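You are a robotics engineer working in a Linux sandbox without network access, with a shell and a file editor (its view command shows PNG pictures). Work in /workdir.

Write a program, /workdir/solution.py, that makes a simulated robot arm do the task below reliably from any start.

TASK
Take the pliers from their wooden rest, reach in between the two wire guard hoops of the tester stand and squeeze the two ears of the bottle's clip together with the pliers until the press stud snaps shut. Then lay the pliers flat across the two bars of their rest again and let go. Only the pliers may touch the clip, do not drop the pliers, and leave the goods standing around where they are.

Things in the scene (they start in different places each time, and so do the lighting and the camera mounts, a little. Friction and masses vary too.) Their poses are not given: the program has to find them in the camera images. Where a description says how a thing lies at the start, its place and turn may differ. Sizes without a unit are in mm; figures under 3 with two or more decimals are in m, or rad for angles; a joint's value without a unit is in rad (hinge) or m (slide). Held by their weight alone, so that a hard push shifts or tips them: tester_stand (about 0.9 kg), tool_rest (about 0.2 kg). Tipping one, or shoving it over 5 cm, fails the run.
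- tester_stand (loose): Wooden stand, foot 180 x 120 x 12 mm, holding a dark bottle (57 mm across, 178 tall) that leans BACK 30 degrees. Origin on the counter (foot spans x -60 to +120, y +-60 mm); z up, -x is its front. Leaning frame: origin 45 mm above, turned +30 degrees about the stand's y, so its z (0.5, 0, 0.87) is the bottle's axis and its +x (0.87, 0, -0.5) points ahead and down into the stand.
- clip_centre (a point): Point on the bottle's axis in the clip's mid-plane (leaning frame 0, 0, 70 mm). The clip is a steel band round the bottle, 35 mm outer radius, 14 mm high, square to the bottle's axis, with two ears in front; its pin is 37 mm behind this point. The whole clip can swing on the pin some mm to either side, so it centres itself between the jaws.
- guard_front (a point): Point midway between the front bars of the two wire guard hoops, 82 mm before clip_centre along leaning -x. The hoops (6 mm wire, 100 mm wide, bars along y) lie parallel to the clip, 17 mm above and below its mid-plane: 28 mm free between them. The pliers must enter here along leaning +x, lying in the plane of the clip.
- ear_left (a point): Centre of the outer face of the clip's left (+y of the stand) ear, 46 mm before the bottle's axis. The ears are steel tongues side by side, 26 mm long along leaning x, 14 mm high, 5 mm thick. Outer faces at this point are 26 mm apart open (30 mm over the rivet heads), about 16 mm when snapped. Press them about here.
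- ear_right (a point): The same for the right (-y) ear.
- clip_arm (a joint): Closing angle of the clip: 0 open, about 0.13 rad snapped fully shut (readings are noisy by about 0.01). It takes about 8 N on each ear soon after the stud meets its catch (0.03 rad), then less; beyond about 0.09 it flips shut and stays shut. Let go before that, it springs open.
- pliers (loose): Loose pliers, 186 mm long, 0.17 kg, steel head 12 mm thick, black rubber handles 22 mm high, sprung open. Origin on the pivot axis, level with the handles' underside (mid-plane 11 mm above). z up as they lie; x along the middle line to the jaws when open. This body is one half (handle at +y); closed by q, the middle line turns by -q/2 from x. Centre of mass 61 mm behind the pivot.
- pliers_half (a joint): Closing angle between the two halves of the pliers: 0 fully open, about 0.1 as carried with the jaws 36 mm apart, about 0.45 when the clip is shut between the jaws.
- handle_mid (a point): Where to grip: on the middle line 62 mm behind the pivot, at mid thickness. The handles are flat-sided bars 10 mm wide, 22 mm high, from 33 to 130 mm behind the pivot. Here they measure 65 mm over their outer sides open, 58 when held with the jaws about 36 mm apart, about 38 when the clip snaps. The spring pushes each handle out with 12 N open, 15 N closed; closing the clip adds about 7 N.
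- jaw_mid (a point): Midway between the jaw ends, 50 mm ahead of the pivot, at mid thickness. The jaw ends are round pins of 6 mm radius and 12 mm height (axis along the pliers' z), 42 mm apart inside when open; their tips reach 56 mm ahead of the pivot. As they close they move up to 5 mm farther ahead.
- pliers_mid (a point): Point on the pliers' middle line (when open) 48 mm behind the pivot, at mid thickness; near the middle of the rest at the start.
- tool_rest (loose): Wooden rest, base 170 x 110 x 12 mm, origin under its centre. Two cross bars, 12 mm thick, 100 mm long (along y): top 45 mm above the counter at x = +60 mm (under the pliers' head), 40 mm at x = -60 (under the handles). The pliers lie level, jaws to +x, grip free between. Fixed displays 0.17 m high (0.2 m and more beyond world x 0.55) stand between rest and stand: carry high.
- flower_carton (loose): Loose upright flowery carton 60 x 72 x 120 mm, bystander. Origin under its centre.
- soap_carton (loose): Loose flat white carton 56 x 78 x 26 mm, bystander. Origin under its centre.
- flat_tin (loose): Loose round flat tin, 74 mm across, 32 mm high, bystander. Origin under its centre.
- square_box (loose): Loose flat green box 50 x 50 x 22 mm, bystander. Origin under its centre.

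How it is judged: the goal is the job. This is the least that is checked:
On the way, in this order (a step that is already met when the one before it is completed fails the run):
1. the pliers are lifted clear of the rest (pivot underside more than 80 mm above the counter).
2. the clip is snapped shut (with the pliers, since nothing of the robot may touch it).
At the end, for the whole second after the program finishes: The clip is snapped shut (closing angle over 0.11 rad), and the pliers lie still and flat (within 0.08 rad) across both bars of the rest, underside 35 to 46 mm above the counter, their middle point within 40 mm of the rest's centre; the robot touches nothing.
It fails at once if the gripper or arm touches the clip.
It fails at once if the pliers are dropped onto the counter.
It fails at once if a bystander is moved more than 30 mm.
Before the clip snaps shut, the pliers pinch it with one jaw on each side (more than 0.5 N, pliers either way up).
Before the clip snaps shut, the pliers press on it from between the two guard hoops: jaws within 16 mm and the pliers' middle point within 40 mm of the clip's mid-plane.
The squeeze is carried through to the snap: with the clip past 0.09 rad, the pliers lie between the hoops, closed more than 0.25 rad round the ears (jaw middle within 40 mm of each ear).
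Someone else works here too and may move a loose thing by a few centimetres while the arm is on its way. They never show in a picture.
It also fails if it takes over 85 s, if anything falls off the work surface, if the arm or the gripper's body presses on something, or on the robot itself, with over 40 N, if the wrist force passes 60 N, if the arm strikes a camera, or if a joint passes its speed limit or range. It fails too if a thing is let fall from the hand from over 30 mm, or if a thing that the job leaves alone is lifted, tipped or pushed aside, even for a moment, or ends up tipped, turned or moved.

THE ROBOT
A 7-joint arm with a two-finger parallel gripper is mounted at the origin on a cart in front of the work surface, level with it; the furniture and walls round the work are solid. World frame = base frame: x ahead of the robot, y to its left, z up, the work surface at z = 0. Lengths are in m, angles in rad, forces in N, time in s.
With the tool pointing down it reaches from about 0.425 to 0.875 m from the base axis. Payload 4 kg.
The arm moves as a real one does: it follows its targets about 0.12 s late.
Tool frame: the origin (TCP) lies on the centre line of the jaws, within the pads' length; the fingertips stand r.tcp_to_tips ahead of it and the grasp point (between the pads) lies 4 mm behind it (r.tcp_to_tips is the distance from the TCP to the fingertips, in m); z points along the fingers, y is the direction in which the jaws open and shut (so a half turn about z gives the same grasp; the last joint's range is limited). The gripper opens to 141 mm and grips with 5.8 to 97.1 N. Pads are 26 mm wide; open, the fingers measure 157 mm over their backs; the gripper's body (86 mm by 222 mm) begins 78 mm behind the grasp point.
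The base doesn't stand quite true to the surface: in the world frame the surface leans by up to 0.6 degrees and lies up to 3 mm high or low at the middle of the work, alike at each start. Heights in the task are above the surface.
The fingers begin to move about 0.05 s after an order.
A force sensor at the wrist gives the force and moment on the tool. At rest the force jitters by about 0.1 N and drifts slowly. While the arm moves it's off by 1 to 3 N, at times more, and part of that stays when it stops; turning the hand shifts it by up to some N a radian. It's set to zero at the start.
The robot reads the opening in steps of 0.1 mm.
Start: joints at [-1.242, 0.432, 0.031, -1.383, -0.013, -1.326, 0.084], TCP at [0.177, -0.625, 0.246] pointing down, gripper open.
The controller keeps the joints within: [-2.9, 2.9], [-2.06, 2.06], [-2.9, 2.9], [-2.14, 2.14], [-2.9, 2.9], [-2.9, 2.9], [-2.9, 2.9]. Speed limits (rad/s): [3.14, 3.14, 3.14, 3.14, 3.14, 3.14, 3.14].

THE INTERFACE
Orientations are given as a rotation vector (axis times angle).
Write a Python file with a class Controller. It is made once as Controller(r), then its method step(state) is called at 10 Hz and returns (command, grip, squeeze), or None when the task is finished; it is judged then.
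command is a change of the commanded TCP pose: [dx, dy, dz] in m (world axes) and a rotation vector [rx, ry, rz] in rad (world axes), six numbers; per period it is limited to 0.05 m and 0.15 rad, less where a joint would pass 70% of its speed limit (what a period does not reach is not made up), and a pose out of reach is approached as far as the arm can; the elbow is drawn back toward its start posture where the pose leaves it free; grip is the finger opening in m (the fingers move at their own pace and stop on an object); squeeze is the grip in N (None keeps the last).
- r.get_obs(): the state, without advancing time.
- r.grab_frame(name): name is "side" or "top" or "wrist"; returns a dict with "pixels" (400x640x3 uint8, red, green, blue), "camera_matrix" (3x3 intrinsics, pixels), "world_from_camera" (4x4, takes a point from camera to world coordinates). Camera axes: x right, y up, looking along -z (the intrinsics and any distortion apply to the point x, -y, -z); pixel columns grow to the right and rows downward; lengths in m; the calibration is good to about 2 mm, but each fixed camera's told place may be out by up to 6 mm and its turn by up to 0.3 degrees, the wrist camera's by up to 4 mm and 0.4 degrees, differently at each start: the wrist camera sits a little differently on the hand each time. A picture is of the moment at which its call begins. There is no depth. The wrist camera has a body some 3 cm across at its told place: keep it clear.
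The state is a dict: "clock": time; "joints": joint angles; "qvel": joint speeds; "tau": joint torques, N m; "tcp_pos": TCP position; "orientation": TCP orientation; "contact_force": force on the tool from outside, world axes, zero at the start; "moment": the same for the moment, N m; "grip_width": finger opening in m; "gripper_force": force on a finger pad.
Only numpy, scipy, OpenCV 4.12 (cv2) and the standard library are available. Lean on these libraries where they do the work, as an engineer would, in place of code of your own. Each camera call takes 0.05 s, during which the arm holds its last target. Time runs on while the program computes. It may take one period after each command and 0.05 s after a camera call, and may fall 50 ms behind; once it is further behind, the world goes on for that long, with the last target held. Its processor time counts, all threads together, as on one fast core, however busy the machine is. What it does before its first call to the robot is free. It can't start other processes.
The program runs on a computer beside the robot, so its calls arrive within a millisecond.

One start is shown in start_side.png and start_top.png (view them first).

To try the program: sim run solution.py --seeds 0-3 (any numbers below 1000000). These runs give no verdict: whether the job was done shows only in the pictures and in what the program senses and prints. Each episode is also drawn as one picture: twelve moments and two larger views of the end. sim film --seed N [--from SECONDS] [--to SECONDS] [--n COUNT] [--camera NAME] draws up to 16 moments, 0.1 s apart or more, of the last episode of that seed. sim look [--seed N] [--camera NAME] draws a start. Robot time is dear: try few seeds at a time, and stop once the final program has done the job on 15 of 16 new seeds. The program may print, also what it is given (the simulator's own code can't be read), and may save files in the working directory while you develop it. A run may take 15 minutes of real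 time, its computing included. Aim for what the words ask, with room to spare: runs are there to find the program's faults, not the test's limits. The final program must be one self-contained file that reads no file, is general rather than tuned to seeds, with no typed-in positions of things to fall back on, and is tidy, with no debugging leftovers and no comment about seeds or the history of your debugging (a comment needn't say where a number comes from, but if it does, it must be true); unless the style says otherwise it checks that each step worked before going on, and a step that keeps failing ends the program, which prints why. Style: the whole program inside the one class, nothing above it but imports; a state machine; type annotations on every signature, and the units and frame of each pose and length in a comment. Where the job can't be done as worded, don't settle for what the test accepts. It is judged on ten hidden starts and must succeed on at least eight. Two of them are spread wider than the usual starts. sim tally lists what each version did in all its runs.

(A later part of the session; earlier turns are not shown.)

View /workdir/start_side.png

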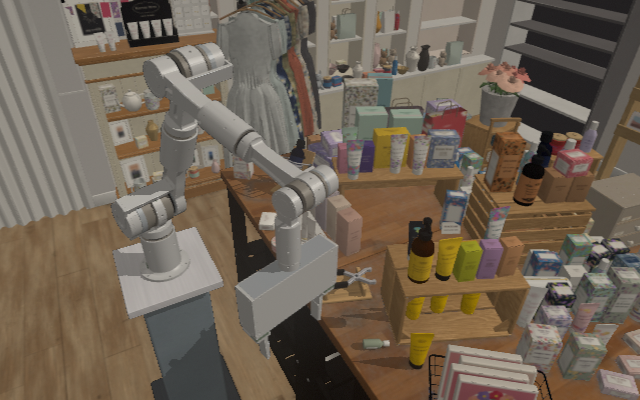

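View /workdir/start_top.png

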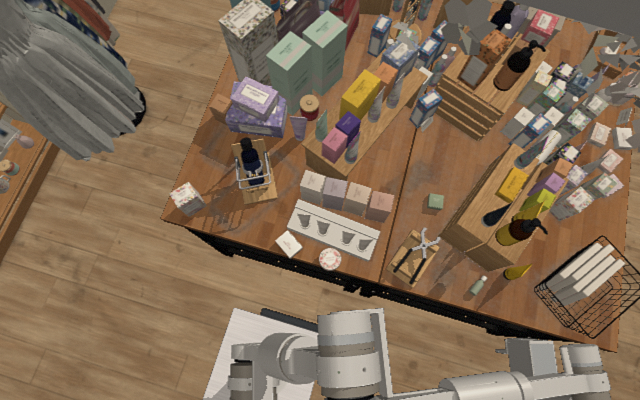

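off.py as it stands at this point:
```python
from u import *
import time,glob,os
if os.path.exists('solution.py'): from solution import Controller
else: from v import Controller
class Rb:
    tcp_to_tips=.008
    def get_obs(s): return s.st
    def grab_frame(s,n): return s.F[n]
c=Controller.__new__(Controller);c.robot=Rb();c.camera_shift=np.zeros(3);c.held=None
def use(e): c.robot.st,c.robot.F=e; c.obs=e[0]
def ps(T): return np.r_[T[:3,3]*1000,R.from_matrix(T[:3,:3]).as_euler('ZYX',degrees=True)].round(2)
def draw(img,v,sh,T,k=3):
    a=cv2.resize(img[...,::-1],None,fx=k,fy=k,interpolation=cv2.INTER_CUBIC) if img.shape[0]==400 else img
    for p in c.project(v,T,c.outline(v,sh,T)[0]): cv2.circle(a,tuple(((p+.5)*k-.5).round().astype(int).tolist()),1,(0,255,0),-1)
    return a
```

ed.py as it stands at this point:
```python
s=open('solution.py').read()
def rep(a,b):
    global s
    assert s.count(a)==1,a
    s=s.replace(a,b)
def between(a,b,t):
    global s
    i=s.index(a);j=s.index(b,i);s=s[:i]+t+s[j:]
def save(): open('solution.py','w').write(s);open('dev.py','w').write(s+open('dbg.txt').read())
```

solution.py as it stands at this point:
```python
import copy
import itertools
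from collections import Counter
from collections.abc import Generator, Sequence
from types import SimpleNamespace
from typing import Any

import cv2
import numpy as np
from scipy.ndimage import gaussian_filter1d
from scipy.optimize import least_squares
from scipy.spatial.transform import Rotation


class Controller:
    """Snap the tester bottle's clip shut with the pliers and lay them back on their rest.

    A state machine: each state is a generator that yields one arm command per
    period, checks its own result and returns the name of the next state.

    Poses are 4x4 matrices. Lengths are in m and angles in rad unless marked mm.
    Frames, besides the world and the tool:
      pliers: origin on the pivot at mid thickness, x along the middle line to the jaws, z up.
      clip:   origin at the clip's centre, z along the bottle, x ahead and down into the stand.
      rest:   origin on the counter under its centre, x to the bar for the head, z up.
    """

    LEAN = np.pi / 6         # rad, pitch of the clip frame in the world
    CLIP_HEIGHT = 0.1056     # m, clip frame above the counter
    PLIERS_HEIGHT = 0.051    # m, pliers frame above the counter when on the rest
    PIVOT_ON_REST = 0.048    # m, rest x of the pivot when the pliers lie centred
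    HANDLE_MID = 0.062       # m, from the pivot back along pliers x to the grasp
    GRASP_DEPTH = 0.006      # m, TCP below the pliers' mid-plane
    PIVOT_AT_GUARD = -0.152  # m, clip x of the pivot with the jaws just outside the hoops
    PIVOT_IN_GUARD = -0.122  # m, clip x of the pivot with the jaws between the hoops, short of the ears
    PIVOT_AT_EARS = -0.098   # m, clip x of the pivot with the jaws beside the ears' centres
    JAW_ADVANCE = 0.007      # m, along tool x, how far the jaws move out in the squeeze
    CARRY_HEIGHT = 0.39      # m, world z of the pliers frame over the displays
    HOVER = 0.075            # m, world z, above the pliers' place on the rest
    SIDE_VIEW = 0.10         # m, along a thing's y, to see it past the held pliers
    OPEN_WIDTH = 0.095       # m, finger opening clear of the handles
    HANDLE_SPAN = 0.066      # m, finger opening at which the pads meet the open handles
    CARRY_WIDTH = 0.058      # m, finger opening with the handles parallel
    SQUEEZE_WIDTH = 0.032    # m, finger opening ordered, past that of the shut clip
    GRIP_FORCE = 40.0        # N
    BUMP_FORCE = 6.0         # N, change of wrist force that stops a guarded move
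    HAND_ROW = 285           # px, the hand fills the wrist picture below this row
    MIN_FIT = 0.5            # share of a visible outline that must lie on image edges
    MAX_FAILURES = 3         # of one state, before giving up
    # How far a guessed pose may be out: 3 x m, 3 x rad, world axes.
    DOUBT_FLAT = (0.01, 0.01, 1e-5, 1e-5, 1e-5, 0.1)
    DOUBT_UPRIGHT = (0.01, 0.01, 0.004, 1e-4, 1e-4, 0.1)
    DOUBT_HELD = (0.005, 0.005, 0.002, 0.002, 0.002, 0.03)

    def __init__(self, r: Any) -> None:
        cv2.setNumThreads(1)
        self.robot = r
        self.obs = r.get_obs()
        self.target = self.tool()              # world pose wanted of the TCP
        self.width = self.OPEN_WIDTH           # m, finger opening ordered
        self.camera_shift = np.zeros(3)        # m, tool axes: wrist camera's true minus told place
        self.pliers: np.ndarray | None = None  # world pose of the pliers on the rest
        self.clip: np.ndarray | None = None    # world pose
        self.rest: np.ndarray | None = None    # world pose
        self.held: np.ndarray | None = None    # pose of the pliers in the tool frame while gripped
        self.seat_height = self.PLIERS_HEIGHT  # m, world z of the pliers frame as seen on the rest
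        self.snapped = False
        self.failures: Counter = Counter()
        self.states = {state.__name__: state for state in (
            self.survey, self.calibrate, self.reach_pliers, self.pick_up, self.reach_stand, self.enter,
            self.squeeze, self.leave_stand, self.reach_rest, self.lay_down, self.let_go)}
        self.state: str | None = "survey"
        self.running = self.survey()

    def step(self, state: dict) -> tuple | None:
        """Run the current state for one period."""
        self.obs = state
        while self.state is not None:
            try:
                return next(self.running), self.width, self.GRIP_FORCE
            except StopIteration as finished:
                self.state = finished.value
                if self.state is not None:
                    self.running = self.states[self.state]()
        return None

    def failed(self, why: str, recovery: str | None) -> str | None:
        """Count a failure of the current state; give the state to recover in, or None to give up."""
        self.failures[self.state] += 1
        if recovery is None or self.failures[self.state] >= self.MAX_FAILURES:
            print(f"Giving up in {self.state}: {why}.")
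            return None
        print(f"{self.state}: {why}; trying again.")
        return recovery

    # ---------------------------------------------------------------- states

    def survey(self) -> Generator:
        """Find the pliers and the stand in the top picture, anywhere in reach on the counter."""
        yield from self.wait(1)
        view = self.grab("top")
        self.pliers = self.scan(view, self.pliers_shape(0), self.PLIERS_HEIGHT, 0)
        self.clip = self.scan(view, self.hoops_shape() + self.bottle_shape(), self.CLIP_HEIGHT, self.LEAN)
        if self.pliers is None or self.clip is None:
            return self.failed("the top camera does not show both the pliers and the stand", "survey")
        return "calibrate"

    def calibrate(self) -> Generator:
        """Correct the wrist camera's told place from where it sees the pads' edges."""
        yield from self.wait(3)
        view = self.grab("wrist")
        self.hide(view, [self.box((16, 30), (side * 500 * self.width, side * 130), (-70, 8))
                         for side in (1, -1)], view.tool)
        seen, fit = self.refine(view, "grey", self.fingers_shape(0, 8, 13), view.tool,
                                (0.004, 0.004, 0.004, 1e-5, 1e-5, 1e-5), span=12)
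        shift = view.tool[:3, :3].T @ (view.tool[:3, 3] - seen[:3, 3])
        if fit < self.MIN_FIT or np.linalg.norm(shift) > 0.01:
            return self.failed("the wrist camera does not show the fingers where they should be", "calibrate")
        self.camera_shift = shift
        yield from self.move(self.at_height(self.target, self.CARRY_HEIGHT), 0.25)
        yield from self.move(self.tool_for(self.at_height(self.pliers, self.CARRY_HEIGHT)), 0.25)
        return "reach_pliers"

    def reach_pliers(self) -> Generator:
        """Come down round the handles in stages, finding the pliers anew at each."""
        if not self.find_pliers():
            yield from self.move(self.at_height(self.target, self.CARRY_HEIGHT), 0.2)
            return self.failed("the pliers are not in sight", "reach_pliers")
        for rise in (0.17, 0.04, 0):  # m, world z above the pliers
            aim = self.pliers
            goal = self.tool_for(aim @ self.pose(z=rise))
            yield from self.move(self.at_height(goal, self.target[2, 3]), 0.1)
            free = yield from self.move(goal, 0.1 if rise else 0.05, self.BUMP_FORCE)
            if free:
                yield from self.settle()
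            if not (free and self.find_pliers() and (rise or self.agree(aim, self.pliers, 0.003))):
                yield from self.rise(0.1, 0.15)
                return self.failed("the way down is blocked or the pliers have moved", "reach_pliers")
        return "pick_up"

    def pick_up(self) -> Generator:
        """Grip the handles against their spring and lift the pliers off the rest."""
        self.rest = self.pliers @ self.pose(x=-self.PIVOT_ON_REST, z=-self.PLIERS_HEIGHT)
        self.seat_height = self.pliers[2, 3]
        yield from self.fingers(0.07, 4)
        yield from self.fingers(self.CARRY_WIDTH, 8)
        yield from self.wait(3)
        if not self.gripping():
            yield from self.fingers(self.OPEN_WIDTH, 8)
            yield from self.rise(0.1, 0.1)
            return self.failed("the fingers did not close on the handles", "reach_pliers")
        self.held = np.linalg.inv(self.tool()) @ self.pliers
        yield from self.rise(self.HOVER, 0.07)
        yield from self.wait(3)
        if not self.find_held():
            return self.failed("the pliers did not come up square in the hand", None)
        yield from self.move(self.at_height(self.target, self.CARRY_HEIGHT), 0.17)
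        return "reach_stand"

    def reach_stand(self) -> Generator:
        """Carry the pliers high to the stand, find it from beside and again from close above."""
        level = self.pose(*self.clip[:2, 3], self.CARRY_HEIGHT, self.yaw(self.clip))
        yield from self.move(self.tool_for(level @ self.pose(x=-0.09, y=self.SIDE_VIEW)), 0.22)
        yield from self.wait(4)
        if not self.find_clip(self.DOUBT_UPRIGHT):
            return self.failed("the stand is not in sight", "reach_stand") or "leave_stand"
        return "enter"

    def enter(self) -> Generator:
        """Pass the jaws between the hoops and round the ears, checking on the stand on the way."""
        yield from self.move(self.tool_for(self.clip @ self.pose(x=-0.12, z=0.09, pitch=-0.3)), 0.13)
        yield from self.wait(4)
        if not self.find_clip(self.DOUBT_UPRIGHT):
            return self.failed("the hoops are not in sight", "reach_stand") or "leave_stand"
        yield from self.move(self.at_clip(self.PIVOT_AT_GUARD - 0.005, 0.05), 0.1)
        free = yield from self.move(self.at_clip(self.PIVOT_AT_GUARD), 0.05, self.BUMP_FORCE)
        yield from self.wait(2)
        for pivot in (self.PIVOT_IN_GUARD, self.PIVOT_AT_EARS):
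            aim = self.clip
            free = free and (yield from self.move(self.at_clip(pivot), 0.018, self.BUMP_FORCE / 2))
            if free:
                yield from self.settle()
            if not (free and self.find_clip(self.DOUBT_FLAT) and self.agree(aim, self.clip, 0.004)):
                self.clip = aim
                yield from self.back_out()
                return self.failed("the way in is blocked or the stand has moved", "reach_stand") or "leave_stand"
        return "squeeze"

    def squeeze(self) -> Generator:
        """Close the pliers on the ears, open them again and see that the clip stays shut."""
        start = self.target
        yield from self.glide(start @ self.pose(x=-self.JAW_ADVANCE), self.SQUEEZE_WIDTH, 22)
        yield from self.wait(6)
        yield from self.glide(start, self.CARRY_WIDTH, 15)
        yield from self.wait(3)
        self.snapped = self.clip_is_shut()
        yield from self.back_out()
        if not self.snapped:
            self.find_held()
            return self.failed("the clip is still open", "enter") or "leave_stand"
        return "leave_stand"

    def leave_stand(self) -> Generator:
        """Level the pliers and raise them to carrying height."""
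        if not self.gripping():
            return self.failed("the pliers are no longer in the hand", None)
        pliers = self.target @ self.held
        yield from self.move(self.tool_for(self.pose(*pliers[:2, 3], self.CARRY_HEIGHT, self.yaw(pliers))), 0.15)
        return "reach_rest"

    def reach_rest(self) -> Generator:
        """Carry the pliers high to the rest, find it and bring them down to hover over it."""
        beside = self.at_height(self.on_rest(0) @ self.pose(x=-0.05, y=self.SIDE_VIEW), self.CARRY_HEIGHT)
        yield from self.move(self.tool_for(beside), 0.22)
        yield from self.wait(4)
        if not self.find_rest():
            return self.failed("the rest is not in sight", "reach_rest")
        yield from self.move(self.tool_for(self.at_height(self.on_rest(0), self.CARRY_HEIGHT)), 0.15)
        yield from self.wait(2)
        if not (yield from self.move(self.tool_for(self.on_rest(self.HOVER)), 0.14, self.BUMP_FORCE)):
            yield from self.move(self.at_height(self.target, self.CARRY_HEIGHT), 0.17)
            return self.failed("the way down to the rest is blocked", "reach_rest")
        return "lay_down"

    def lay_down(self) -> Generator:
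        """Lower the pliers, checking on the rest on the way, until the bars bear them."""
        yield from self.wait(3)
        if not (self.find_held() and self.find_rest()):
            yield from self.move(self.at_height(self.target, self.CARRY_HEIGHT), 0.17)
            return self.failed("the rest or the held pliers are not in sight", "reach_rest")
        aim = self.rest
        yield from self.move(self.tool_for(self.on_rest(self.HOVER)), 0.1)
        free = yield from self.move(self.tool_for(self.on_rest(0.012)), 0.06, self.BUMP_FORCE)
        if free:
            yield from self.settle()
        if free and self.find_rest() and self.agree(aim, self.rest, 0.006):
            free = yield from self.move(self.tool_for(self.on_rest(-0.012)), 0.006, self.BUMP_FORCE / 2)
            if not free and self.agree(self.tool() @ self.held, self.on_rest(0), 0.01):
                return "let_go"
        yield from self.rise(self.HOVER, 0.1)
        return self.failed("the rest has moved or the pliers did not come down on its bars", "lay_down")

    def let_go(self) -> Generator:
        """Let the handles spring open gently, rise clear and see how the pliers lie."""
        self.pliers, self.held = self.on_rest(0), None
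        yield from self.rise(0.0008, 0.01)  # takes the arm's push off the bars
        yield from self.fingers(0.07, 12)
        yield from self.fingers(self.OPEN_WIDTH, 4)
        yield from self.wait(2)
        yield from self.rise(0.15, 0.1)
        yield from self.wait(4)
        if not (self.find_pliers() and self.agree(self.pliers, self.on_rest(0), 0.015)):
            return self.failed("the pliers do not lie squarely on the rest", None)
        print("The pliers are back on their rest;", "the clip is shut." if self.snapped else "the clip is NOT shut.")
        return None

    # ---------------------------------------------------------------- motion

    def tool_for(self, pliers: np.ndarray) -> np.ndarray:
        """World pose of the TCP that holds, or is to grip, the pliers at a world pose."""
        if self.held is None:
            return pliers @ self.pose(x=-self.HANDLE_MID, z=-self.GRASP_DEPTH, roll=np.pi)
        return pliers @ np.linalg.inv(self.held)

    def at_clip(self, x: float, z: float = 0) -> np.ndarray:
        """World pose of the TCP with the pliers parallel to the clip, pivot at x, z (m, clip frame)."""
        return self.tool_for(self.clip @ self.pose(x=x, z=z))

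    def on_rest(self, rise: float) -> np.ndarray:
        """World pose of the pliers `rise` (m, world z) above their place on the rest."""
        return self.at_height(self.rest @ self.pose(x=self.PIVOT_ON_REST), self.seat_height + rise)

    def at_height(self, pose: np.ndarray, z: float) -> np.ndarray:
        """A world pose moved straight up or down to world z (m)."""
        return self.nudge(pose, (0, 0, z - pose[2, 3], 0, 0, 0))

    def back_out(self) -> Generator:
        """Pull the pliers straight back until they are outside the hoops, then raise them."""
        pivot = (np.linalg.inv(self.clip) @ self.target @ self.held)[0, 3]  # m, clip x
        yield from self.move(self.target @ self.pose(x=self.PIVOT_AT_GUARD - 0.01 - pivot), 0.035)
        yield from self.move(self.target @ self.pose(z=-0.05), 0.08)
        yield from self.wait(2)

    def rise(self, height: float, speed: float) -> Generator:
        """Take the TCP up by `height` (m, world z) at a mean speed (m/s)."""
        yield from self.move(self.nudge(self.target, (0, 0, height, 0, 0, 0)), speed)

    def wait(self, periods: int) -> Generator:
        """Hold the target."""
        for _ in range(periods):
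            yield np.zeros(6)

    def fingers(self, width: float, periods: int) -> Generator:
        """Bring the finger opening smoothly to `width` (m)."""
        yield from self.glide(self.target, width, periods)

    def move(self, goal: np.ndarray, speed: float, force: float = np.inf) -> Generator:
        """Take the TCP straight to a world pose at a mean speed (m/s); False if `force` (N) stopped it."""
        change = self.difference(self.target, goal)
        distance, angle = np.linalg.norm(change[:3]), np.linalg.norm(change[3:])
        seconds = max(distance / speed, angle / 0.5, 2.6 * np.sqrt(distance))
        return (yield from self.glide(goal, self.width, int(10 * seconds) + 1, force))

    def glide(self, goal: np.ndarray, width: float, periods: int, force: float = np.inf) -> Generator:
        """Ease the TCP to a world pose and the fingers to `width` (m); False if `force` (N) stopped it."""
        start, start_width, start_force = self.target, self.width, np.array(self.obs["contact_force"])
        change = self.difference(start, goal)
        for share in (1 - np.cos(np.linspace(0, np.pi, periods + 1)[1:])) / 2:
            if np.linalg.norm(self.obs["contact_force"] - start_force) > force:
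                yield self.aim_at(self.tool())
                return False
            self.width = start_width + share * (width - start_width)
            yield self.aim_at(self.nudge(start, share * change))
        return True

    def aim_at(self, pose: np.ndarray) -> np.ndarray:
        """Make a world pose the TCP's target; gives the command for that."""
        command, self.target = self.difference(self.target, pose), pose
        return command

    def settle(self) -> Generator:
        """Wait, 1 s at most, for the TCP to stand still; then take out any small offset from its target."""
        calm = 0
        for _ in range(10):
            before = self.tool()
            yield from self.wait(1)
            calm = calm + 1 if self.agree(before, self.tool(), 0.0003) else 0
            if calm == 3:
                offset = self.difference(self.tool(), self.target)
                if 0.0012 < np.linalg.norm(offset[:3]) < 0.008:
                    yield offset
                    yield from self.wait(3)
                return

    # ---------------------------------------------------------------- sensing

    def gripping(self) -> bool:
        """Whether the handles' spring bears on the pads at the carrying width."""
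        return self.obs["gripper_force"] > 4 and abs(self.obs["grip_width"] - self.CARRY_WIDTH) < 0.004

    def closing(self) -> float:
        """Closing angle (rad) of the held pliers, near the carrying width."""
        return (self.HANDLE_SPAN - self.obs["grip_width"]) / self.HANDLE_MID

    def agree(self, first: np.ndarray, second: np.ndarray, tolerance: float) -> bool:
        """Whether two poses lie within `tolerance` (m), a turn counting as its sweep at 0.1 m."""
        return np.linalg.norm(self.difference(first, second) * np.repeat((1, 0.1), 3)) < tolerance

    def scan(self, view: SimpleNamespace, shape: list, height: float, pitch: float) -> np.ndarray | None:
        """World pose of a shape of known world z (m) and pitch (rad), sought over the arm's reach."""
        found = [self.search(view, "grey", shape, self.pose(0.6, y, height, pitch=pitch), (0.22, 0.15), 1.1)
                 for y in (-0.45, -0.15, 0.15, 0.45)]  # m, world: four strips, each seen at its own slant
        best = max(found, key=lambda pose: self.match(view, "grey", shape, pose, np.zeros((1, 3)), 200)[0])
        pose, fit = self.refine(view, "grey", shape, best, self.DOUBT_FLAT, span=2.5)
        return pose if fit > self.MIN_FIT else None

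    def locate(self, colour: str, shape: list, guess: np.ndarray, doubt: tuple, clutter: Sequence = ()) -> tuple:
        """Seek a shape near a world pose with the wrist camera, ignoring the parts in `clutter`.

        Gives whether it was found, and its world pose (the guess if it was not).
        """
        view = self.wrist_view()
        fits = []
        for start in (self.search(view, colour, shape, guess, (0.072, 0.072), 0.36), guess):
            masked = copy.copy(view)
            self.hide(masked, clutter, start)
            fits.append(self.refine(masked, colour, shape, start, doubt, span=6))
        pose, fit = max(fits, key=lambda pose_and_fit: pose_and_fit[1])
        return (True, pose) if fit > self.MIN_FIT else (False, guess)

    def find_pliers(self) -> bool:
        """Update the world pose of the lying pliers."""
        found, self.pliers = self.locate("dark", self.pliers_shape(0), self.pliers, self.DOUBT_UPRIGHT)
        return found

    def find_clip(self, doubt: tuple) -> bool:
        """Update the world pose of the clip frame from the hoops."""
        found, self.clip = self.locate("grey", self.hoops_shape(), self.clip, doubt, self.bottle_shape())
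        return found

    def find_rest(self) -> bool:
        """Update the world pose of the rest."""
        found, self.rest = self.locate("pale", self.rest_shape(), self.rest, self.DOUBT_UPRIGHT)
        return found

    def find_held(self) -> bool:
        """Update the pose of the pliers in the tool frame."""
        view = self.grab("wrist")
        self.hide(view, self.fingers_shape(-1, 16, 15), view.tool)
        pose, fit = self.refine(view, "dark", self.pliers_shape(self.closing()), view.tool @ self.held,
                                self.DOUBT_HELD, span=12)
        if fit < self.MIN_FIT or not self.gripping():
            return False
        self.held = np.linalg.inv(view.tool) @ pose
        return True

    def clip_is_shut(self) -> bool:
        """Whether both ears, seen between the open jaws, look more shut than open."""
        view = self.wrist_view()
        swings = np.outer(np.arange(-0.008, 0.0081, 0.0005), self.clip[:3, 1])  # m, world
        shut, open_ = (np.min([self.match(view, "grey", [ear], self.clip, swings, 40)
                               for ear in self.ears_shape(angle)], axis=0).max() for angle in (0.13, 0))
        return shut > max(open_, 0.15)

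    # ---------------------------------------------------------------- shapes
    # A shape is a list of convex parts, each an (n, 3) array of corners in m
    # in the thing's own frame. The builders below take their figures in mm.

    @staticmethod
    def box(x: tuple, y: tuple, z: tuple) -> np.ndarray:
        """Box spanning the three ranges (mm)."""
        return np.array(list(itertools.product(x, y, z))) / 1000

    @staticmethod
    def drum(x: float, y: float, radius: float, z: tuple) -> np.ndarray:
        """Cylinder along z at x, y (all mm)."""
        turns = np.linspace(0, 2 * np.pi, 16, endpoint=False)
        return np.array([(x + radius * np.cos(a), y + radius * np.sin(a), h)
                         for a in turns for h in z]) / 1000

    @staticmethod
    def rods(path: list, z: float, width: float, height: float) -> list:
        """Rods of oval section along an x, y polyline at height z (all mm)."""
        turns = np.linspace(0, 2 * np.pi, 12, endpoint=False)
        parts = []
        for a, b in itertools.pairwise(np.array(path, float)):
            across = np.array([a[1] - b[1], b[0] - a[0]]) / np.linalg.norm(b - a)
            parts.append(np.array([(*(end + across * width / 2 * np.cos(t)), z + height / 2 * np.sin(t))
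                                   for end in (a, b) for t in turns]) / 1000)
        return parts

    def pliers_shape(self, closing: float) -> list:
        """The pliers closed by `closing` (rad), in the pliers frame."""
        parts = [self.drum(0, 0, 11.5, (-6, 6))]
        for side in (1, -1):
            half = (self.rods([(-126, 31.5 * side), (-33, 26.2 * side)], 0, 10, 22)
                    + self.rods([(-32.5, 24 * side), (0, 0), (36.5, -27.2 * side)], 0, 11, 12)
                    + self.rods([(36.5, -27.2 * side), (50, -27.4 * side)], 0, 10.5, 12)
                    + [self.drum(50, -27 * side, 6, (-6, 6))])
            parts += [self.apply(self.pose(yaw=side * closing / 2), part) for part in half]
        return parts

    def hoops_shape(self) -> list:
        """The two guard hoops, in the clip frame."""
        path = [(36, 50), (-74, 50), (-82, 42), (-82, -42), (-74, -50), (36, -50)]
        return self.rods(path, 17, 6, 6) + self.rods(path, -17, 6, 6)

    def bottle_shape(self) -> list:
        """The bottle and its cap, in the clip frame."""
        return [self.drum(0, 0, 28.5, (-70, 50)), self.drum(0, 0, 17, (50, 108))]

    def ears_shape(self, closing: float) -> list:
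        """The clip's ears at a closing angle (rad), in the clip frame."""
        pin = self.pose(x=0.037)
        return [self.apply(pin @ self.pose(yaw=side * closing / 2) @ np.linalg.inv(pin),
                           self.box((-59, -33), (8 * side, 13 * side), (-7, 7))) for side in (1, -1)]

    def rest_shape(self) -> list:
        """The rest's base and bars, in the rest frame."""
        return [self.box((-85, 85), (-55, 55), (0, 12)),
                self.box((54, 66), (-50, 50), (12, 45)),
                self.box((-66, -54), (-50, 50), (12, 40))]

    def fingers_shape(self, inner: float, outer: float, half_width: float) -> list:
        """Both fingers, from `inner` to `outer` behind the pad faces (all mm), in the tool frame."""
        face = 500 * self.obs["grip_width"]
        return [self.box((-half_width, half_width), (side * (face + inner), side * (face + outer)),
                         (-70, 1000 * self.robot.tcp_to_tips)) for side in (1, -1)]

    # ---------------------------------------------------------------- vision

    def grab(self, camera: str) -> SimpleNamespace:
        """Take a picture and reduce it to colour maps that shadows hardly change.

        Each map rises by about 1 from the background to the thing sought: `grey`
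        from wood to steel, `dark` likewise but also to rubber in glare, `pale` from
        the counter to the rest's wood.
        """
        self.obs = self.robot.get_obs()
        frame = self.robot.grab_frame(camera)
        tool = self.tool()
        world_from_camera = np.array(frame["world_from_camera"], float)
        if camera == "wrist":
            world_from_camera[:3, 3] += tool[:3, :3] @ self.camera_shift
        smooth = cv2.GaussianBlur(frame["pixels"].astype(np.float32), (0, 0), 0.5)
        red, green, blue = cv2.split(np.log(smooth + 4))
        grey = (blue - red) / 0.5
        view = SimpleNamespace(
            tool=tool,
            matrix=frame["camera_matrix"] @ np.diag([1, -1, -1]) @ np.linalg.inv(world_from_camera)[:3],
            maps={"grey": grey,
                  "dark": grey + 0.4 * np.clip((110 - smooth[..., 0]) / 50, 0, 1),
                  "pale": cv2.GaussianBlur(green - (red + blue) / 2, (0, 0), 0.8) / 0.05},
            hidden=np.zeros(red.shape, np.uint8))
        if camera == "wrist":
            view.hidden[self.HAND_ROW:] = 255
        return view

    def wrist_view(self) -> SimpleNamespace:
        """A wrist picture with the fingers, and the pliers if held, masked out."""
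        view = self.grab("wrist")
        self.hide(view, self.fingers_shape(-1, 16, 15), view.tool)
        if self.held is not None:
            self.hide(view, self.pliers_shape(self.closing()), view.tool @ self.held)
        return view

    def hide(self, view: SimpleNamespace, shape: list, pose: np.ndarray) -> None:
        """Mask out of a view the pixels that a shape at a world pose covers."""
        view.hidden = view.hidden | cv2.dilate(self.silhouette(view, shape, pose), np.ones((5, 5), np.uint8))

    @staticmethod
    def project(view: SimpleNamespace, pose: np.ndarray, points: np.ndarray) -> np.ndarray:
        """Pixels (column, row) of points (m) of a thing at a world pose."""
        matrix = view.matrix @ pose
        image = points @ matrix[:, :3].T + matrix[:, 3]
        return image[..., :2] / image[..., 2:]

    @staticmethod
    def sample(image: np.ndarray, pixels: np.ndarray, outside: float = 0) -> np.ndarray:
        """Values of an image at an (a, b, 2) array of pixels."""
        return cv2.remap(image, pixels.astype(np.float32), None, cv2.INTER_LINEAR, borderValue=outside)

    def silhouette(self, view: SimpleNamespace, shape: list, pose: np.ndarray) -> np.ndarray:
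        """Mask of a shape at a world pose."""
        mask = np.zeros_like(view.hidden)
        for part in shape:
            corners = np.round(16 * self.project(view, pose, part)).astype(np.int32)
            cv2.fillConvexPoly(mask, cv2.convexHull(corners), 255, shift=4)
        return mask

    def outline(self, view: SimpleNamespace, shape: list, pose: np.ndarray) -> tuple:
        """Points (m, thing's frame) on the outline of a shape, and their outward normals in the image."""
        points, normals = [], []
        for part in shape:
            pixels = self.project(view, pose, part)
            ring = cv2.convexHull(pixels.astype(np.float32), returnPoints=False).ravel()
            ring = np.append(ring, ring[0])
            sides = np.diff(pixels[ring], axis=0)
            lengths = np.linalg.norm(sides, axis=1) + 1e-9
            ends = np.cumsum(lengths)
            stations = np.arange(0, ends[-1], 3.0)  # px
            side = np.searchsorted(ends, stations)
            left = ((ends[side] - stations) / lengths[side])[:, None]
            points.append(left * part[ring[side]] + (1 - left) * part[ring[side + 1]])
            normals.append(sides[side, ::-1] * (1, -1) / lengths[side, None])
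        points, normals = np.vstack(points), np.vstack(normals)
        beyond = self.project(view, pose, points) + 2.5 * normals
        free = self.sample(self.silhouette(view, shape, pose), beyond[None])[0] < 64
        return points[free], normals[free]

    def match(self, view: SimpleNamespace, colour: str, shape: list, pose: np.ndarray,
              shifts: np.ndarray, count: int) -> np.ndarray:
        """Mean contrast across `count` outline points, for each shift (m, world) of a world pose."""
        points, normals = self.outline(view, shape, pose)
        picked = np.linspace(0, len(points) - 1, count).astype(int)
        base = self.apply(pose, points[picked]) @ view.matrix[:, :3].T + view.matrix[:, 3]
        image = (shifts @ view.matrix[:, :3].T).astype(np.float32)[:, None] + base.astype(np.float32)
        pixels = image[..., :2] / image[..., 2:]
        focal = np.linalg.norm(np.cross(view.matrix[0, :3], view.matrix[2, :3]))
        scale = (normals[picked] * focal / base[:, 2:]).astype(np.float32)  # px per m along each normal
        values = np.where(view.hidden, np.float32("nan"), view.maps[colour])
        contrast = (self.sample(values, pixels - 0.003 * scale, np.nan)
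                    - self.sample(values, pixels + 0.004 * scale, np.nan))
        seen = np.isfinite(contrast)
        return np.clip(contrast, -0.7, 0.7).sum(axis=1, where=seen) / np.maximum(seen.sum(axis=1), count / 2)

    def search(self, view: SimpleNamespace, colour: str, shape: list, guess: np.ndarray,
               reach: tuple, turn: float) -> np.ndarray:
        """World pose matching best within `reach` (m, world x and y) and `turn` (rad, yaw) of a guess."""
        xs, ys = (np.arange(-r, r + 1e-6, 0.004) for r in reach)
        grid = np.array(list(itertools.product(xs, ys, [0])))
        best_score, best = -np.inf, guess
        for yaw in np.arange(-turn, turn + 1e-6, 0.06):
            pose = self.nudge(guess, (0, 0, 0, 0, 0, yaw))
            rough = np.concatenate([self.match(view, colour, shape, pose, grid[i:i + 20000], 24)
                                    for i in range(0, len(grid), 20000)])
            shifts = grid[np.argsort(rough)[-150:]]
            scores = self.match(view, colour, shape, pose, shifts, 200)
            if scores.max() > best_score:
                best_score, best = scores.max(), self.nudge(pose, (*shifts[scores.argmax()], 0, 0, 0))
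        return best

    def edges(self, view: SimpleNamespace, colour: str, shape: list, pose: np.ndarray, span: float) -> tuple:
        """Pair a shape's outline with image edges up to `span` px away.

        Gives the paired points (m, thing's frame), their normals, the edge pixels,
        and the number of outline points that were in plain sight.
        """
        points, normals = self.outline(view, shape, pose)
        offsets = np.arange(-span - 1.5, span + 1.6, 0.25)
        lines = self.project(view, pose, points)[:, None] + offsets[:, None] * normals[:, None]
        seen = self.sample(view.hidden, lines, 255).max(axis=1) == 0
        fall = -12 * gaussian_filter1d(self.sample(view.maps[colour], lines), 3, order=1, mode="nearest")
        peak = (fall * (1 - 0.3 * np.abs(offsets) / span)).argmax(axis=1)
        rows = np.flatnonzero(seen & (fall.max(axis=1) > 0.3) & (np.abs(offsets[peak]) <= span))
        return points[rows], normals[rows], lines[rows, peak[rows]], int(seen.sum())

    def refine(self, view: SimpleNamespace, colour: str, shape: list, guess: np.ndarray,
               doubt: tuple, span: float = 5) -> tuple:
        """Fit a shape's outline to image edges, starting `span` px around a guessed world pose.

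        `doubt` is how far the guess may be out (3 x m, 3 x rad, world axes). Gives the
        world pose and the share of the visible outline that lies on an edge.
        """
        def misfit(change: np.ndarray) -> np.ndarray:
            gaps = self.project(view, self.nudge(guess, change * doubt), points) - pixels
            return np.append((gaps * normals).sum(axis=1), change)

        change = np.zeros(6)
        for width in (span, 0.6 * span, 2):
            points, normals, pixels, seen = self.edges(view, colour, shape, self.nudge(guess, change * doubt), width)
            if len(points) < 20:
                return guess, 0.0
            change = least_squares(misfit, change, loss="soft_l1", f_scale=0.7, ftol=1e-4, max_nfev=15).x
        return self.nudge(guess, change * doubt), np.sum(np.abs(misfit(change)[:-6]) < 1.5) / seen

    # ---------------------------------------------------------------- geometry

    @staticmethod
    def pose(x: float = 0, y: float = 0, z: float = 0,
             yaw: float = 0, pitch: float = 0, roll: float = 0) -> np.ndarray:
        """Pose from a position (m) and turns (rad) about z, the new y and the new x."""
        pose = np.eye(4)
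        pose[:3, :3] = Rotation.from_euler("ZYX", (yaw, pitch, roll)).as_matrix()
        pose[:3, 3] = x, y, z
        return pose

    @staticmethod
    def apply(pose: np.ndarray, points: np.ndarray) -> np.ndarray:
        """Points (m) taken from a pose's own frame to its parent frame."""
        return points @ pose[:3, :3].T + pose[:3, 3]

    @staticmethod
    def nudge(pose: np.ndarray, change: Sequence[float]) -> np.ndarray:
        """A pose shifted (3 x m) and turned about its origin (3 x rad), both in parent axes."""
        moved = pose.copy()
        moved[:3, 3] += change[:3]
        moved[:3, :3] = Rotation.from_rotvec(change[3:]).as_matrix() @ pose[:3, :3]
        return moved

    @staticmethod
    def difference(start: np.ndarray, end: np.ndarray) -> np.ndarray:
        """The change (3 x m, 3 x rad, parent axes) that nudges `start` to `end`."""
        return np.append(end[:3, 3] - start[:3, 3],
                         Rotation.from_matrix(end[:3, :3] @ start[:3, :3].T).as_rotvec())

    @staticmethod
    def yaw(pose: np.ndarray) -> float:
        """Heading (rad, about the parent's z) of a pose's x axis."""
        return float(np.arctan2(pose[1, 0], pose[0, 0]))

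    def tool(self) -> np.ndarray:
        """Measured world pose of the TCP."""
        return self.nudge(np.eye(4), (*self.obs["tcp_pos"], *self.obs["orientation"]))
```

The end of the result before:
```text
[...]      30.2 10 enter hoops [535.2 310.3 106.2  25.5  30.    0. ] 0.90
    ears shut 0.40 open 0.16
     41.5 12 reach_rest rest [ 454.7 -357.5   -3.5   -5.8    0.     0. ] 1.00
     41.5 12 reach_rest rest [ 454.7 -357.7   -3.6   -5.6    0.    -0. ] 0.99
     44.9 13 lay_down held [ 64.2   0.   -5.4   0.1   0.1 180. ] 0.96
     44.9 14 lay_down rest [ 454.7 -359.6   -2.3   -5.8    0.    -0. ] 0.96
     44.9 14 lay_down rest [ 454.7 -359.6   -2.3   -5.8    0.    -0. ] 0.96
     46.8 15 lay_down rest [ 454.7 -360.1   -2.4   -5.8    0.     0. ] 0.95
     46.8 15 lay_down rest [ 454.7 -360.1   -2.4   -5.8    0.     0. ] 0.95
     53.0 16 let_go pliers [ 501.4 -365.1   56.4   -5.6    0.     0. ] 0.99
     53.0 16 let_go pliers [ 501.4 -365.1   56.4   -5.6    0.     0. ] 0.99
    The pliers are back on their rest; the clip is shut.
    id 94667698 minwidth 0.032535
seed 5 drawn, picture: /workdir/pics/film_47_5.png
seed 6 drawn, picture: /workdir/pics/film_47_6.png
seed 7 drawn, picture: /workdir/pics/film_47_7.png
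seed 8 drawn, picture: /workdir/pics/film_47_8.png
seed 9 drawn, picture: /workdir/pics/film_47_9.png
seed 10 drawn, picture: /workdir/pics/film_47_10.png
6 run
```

```bash
cd /workdir; python3 -c "
from off import *
rows=[]
for k,i,m in (('92399192',1,'grey'),('80733863',15,'pale'),('89712325',14,'pale')):
  L,tr,f=pickle.load(open(f'd/r_{k}.pkl','rb'));use(L[i]);e=[x for x in f if x[0]==i][0];c.camera_shift=e[5];v=c.grab('wrist')
  M=v.maps[m];M=M-np.median(M[350:]);g=np.clip(M*90+(200 if m=='grey' else 80),0,255).astype('u1')
  sh=c.rest_shape() if m=='pale' else c.fingers_shape(0,8,13)
  rows.append(np.vstack([draw(x,v,sh,e[2],2)[:620,330:970] for x in (L[i][1]['wrist']['pixels'],np.dstack([g]*3))]))
cv2.imwrite('a.png',np.hstack(rows))"
```

View /workdir/a.png

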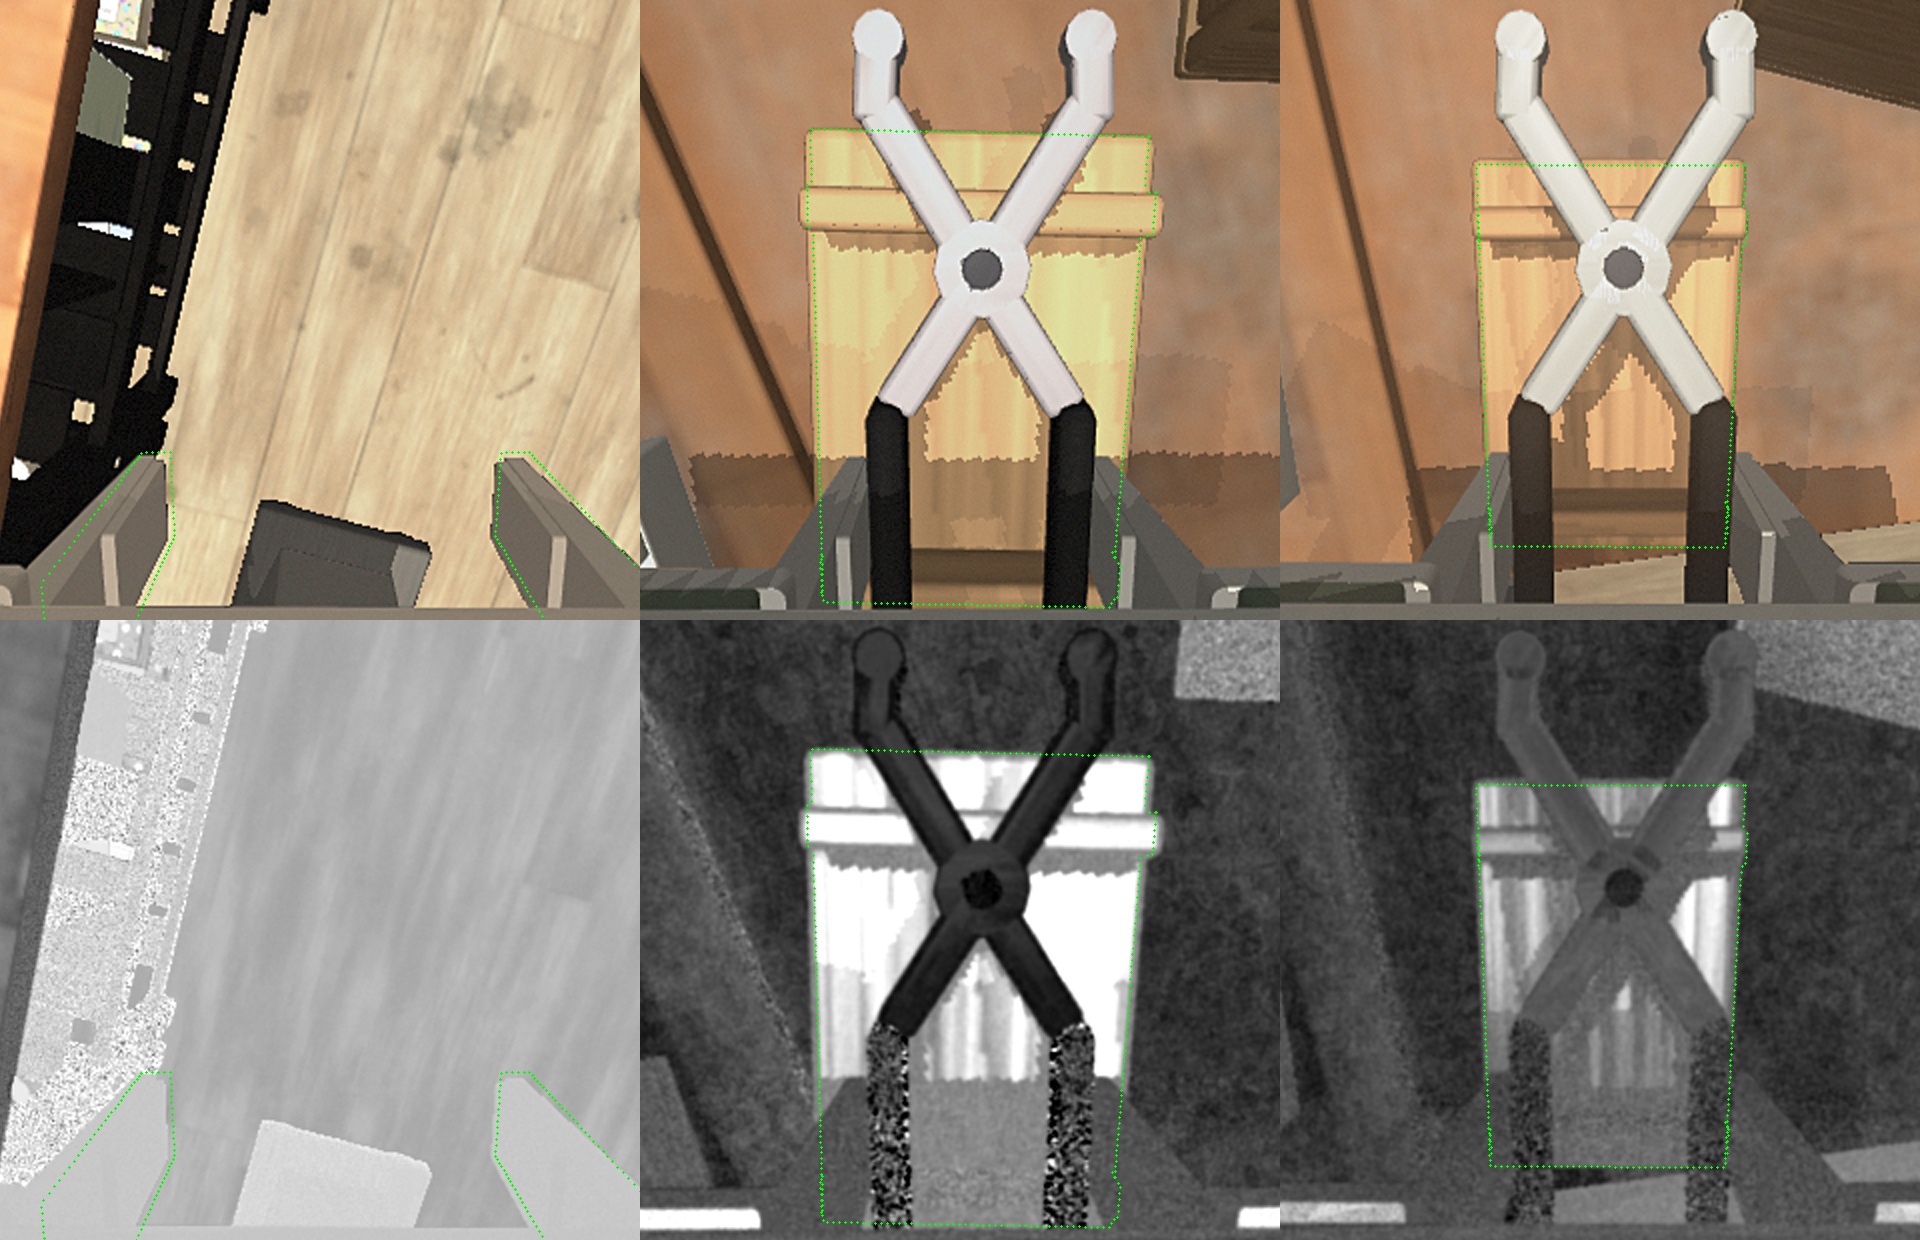

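```bash
cd /workdir; python3 - <<'E'
from ed import *
rep('''                  "pale":''','''                  "finger": grey - red,
                  "pale":''')
rep('''in glare, `pale` from
        the counter to the rest's wood.''','''in glare, `finger` from
        the bright floor to the fingers, `pale` from the counter to the rest's wood.''')
rep("colour maps that shadows hardly change","maps of colour ratio and brightness")
rep('self.refine(view, "grey", self.fingers_shape','self.refine(view, "finger", self.fingers_shape')
rep("aim = self.rest\n","aim = self.on_rest(0)\n")
rep("self.agree(aim, self.rest, 0.006)","self.agree(aim, self.on_rest(0), 0.008)")
save()
E
python3 -c "
from off import *
c.width=.095
for n in sorted(glob.glob('d/r_*')):
  L,tr,f=pickle.load(open(n,'rb'));use(L[1]);v=c.grab('wrist')
  c.hide(v,[c.box((16,30),(s*47.5,s*130),(-70,8)) for s in (1,-1)],v.tool);sh=c.fingers_shape(0,8,13)
  T,q=c.refine(v,'finger',sh,v.tool,(.004,.004,.004,1e-5,1e-5,1e-5),12);I=np.linalg.inv(v.tool)
  print(n,ps(I@T)[:3],round(q,2),ps(I@f[2][2])[:3],len(c.edges(v,'finger',sh,v.tool,12)[0]),len(c.edges(v,'finger',sh,T,7.2)[0]))
"
cat > fake.txt <<'E'
    def find_clip(s,d):
        ok=super().find_clip(d);s.nc=getattr(s,'nc',0)+1
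        if s.nc==2: s.clip=s.nudge(s.clip,(*(s.pose(yaw=s.yaw(s.clip))[:3,:3]@np.array(DC)),0,0,0))
        return ok
    def find_pliers(s):
        ok=super().find_pliers();s.n1=getattr(s,'n1',0)+1
        if s.n1==NP: s.pliers=s.nudge(s.pliers,(*DP,0,0,0))
        return ok
    def find_rest(s):
        ok=super().find_rest();s.n2=getattr(s,'n2',0)+1
        if s.n2==2: s.rest=s.nudge(s.rest,(*DR,0,0,0))
        return ok
E
(cat dev.py fake.txt; echo "DC=(.03,0,0);DP=(0,.03,0);NP=2;DR=(0,0,0)")>f1.py; (cat dev.py fake.txt; echo "DC=(0,.03,0);DP=(0,0,0);NP=2;DR=(-.02,.02,0)")>f2.py;(cat dev.py fake.txt; echo "DC=(-.025,-.01,0);DP=(-.01,.025,0);NP=3;DR=(0,0,0)")>f3.py
for f in f1 f2 f3; do sim run $f.py --seeds 8 | sed 's/ err .*//' | awk '!(($1 $2 $4)==p){print} {p=$1 $2 $4}'; cp d/r_92399192.pkl d/r_$f.pkl; done
```

```text
d/r_79371492.pkl [ 0.59 -1.39 -0.53] 1.0 [ 0.76 -1.39 -0.96] 28 34
d/r_80733863.pkl [ 0.52  0.67 -2.54] 1.0 [ 0.69  0.66 -2.8 ] 28 33
d/r_86754873.pkl [-0.9  -3.24 -0.04] 0.95 [-0.77 -3.2  -0.43] 28 35
d/r_87587336.pkl [ 0.88 -0.51 -1.21] 1.0 [ 1.03 -0.48 -1.51] 28 35
d/r_88996959.pkl [3.64 0.45 1.87] 1.0 [3.9  0.45 1.4 ] 28 39
d/r_89456635.pkl [-1.41  0.48 -0.51] 1.0 [-1.34  0.49 -0.76] 28 33
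d/r_89712325.pkl [ 0.92  1.24 -0.53] 1.0 [ 1.14  1.24 -0.93] 28 35
d/r_90054225.pkl [-2.03  0.27  0.82] 0.98 [-1.85  0.3   0.6 ] 28 34
d/r_92399192.pkl [-0.37 -1.69 -0.55] 0.98 [ 0. -0.  0.] 28 35
d/r_92561670.pkl [ 1.6  -0.44  3.45] 1.0 [ 1.87 -0.42  2.96] 28 39
d/r_94667698.pkl [-1.53 -3.18  2.5 ] 0.95 [-1.34 -3.16  2.23] 28 36
seed 8: ran (62.51 s, 3.76 s of it while the program computed)
  peaks (forces smoothed over 0.04 s; joint_speed as a share of its limit): {'wrist_N': 3.63, 'joint_speed': 0.19}
  printed:
      0.1 0 survey pliers [ 543.1 -391.3   51.   -22.3   -0.    -0. ] 0.95
      0.1 0 survey stand [567.2 192.6 105.6   9.   30.   -0. ] 0.95
      4.2 1 calibrate fing [-0.4 -1.7 -0.6  0.   0.  -0. ] 0.98
      7.1 2 reach_pliers pliers [ 540.2 -386.5   55.1  -21.9   -0.    -0. ] 0.99
     10.1 3 reach_pliers pliers [ 540.8 -387.    56.2  -22.     0.    -0. ] 1.00
     12.8 4 reach_pliers pliers [ 541.4 -387.2   55.1  -22.     0.     0. ] 0.98
     14.9 5 reach_pliers pliers [ 541.5 -387.3   55.3  -22.1    0.     0. ] 0.97
     17.9 6 pick_up held [  64.1    0.    -6.3    0.1    0.1 -180. ] 0.97
     22.9 7 reach_stand hoops [566.  194.3 107.9   9.6  30.    0. ] 0.95
     24.6 8 enter hoops [567.  194.3 106.9   9.5  30.   -0. ] 0.98
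     28.8 9 enter hoops [567.7 194.8 106.9   9.7  30.   -0. ] 0.90
    enter: the way in is blocked or the stand has moved; trying again.
     32.4 10 reach_stand hoops [566.  194.2 107.9   9.8  30.   -0. ] 0.97
     34.1 11 enter hoops [567.  194.3 107.1   9.6  30.   -0. ] 0.96
    enter: the way in is blocked or the stand has moved; trying again.
     40.3 12 reach_stand hoops [570.1 194.6 107.1   9.4  30.   -0. ] 0.94
     42.0 13 enter hoops [571.  195.1 107.    9.4  30.   -0. ] 0.95
    Giving up in enter: the way in is blocked or the stand has moved.
     50.2 14 reach_rest rest [ 498.8 -374.   -10.8  -19.7    0.     0. ] 0.97
     53.5 15 lay_down held [  63.8    0.   -18.     0.3    6.1 -177.9] 0.87
     53.6 16 lay_down rest [ 501.  -372.7   -2.8  -19.3    0.    -0. ] 0.99
     55.5 17 lay_down rest [ 501.1 -372.7   -2.2  -19.9    0.    -0. ] 0.93
     61.1 18 let_go pliers [ 544.9 -388.9   56.8  -19.2    0.    -0. ] 0.98
    The pliers are back on their rest; the clip is NOT shut.
    id 92399192 minwidth 0.058320000000000004
seed 8 drawn, picture: /workdir/pics/film_48_8.png
1 run
seed 8: ran (66.8 s, 3.75 s of it while the program computed)
  peaks (forces smoothed over 0.04 s; joint_speed as a share of its limit): {'wrist_N': 6.51, 'joint_speed': 0.18}
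  printed:
      0.1 0 survey pliers [ 543.1 -391.3   51.   -22.3   -0.    -0. ] 0.95
      0.1 0 survey stand [567.2 192.6 105.6   9.   30.   -0. ] 0.95
      4.2 1 calibrate fing [-0.4 -1.7 -0.6  0.   0.  -0. ] 0.98
      7.1 2 reach_pliers pliers [ 540.2 -386.5   55.1  -21.9   -0.    -0. ] 0.99
     10.1 3 reach_pliers pliers [ 540.8 -387.    56.2  -22.     0.    -0. ] 1.00
     12.4 4 reach_pliers pliers [ 541.4 -387.3   55.7  -22.1    0.     0. ] 0.98
     13.8 5 reach_pliers pliers [ 541.5 -387.3   55.3  -22.1    0.     0. ] 0.97
     16.8 6 pick_up held [  64.3   -0.    -5.8    0.     0.1 -180. ] 0.97
     21.8 7 reach_stand hoops [566.  194.4 108.3   9.5  30.    0. ] 0.94
     23.5 8 enter hoops [566.9 194.3 106.9   9.6  30.   -0. ] 0.96
     27.6 9 enter hoops [567.7 195.2 106.9   9.6  30.   -0. ] 0.76
    enter: the way in is blocked or the stand has moved; trying again.
     31.3 10 reach_stand hoops [566.1 193.9 107.2   9.5  30.   -0. ] 0.98
     33.2 11 enter hoops [566.9 194.4 106.9   9.6  30.   -0. ] 0.96
     37.4 12 enter hoops [567.7 194.7 106.9   9.5  30.   -0. ] 0.80
     39.2 13 enter hoops [567.7 194.6 106.9   9.5  30.   -0. ] 0.91
    ears shut 0.44 open 0.09
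     50.2 15 reach_rest rest [ 499.1 -373.7   -9.6  -19.6    0.     0. ] 0.97
     53.6 16 lay_down held [  64.3   -0.    -5.8    0.     0.1 -180. ] 0.95
     53.6 17 lay_down rest [ 500.9 -372.6   -3.   -19.5    0.     0. ] 0.99
     55.9 18 lay_down rest [ 500.6 -372.6   -3.4  -19.5    0.     0. ] 0.97
    lay_down: the rest has moved or the pliers did not come down on its bars; trying again.
     57.0 19 lay_down held [  64.3   -0.    -5.8    0.     0.2 -180. ] 0.97
     57.1 20 lay_down rest [ 500.3 -372.4   -3.8  -19.3    0.     0. ] 0.99
     59.1 21 lay_down rest [ 500.6 -372.6   -2.6  -19.7    0.    -0. ] 0.94
     65.4 22 let_go pliers [ 543.7 -388.5   56.2  -19.6    0.    -0. ] 1.00
    The pliers are back on their rest; the clip is shut.
    id 92399192 minwidth 0.032535
seed 8 drawn, picture: /workdir/pics/film_49_8.png
1 run
seed 8: ran (69.58 s, 3.92 s of it while the program computed)
  peaks (forces smoothed over 0.04 s; joint_speed as a share of its limit): {'wrist_N': 20.66, 'joint_speed': 0.19}
  printed:
      0.1 0 survey pliers [ 543.1 -391.3   51.   -22.3   -0.    -0. ] 0.95
      0.1 0 survey stand [567.2 192.6 105.6   9.   30.   -0. ] 0.95
      4.2 1 calibrate fing [-0.4 -1.7 -0.6  0.   0.  -0. ] 0.98
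      7.1 2 reach_pliers pliers [ 540.2 -386.5   55.1  -21.9   -0.    -0. ] 0.99
     10.1 3 reach_pliers pliers [ 540.8 -387.    56.2  -22.     0.    -0. ] 1.00
     12.4 4 reach_pliers pliers [ 541.4 -387.3   55.7  -22.1    0.     0. ] 0.98
    reach_pliers: the way down is blocked or the pliers have moved; trying again.
     14.6 5 reach_pliers pliers [ 541.4 -385.7   56.4  -22.4    0.     0. ] 0.99
     16.6 6 reach_pliers pliers [ 541.1 -385.7   56.3  -22.3    0.     0. ] 1.00
     18.7 7 reach_pliers pliers [ 541.6 -385.9   55.7  -22.4    0.     0. ] 0.98
     20.1 8 reach_pliers pliers [ 541.8 -386.    55.4  -22.4    0.     0. ] 0.97
     23.1 9 pick_up held [ 63.6  -0.   -5.2   0.    0.1 180. ] 0.98
     28.1 10 reach_stand hoops [565.9 194.4 108.2   9.7  30.    0. ] 0.95
     29.8 11 enter hoops [566.9 194.3 106.9   9.5  30.   -0. ] 0.97
     34.0 12 enter hoops [511.3 240.4 106.9  -0.1  30.   -0. ] 0.32
    enter: the way in is blocked or the stand has moved; trying again.
     37.7 13 reach_stand hoops [566.1 193.5 105.7   9.7  30.    0. ] 0.95
     39.5 14 enter hoops [566.9 194.3 106.8   9.5  30.    0. ] 0.97
     43.7 15 enter hoops [567.7 194.7 106.8   9.5  30.    0. ] 0.80
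     45.6 16 enter hoops [567.7 194.7 106.8   9.5  30.   -0. ] 0.90
    ears shut 0.42 open 0.10
     56.6 18 reach_rest rest [ 499.2 -373.3  -10.   -20.1    0.     0. ] 0.97
     60.0 19 lay_down held [ 63.6  -0.   -5.3   0.    0.1 180. ] 0.98
     60.0 20 lay_down rest [ 501.3 -372.    -2.7  -19.9    0.     0. ] 0.95
     61.9 21 lay_down rest [ 501.  -372.    -2.7  -20.2    0.    -0. ] 0.95
     68.2 22 let_go pliers [ 544.7 -389.    56.1  -20.3    0.    -0. ] 0.99
    The pliers are back on their rest; the clip is shut.
    id 92399192 minwidth 0.032535
seed 8 drawn, picture: /workdir/pics/film_50_8.png
1 run
```

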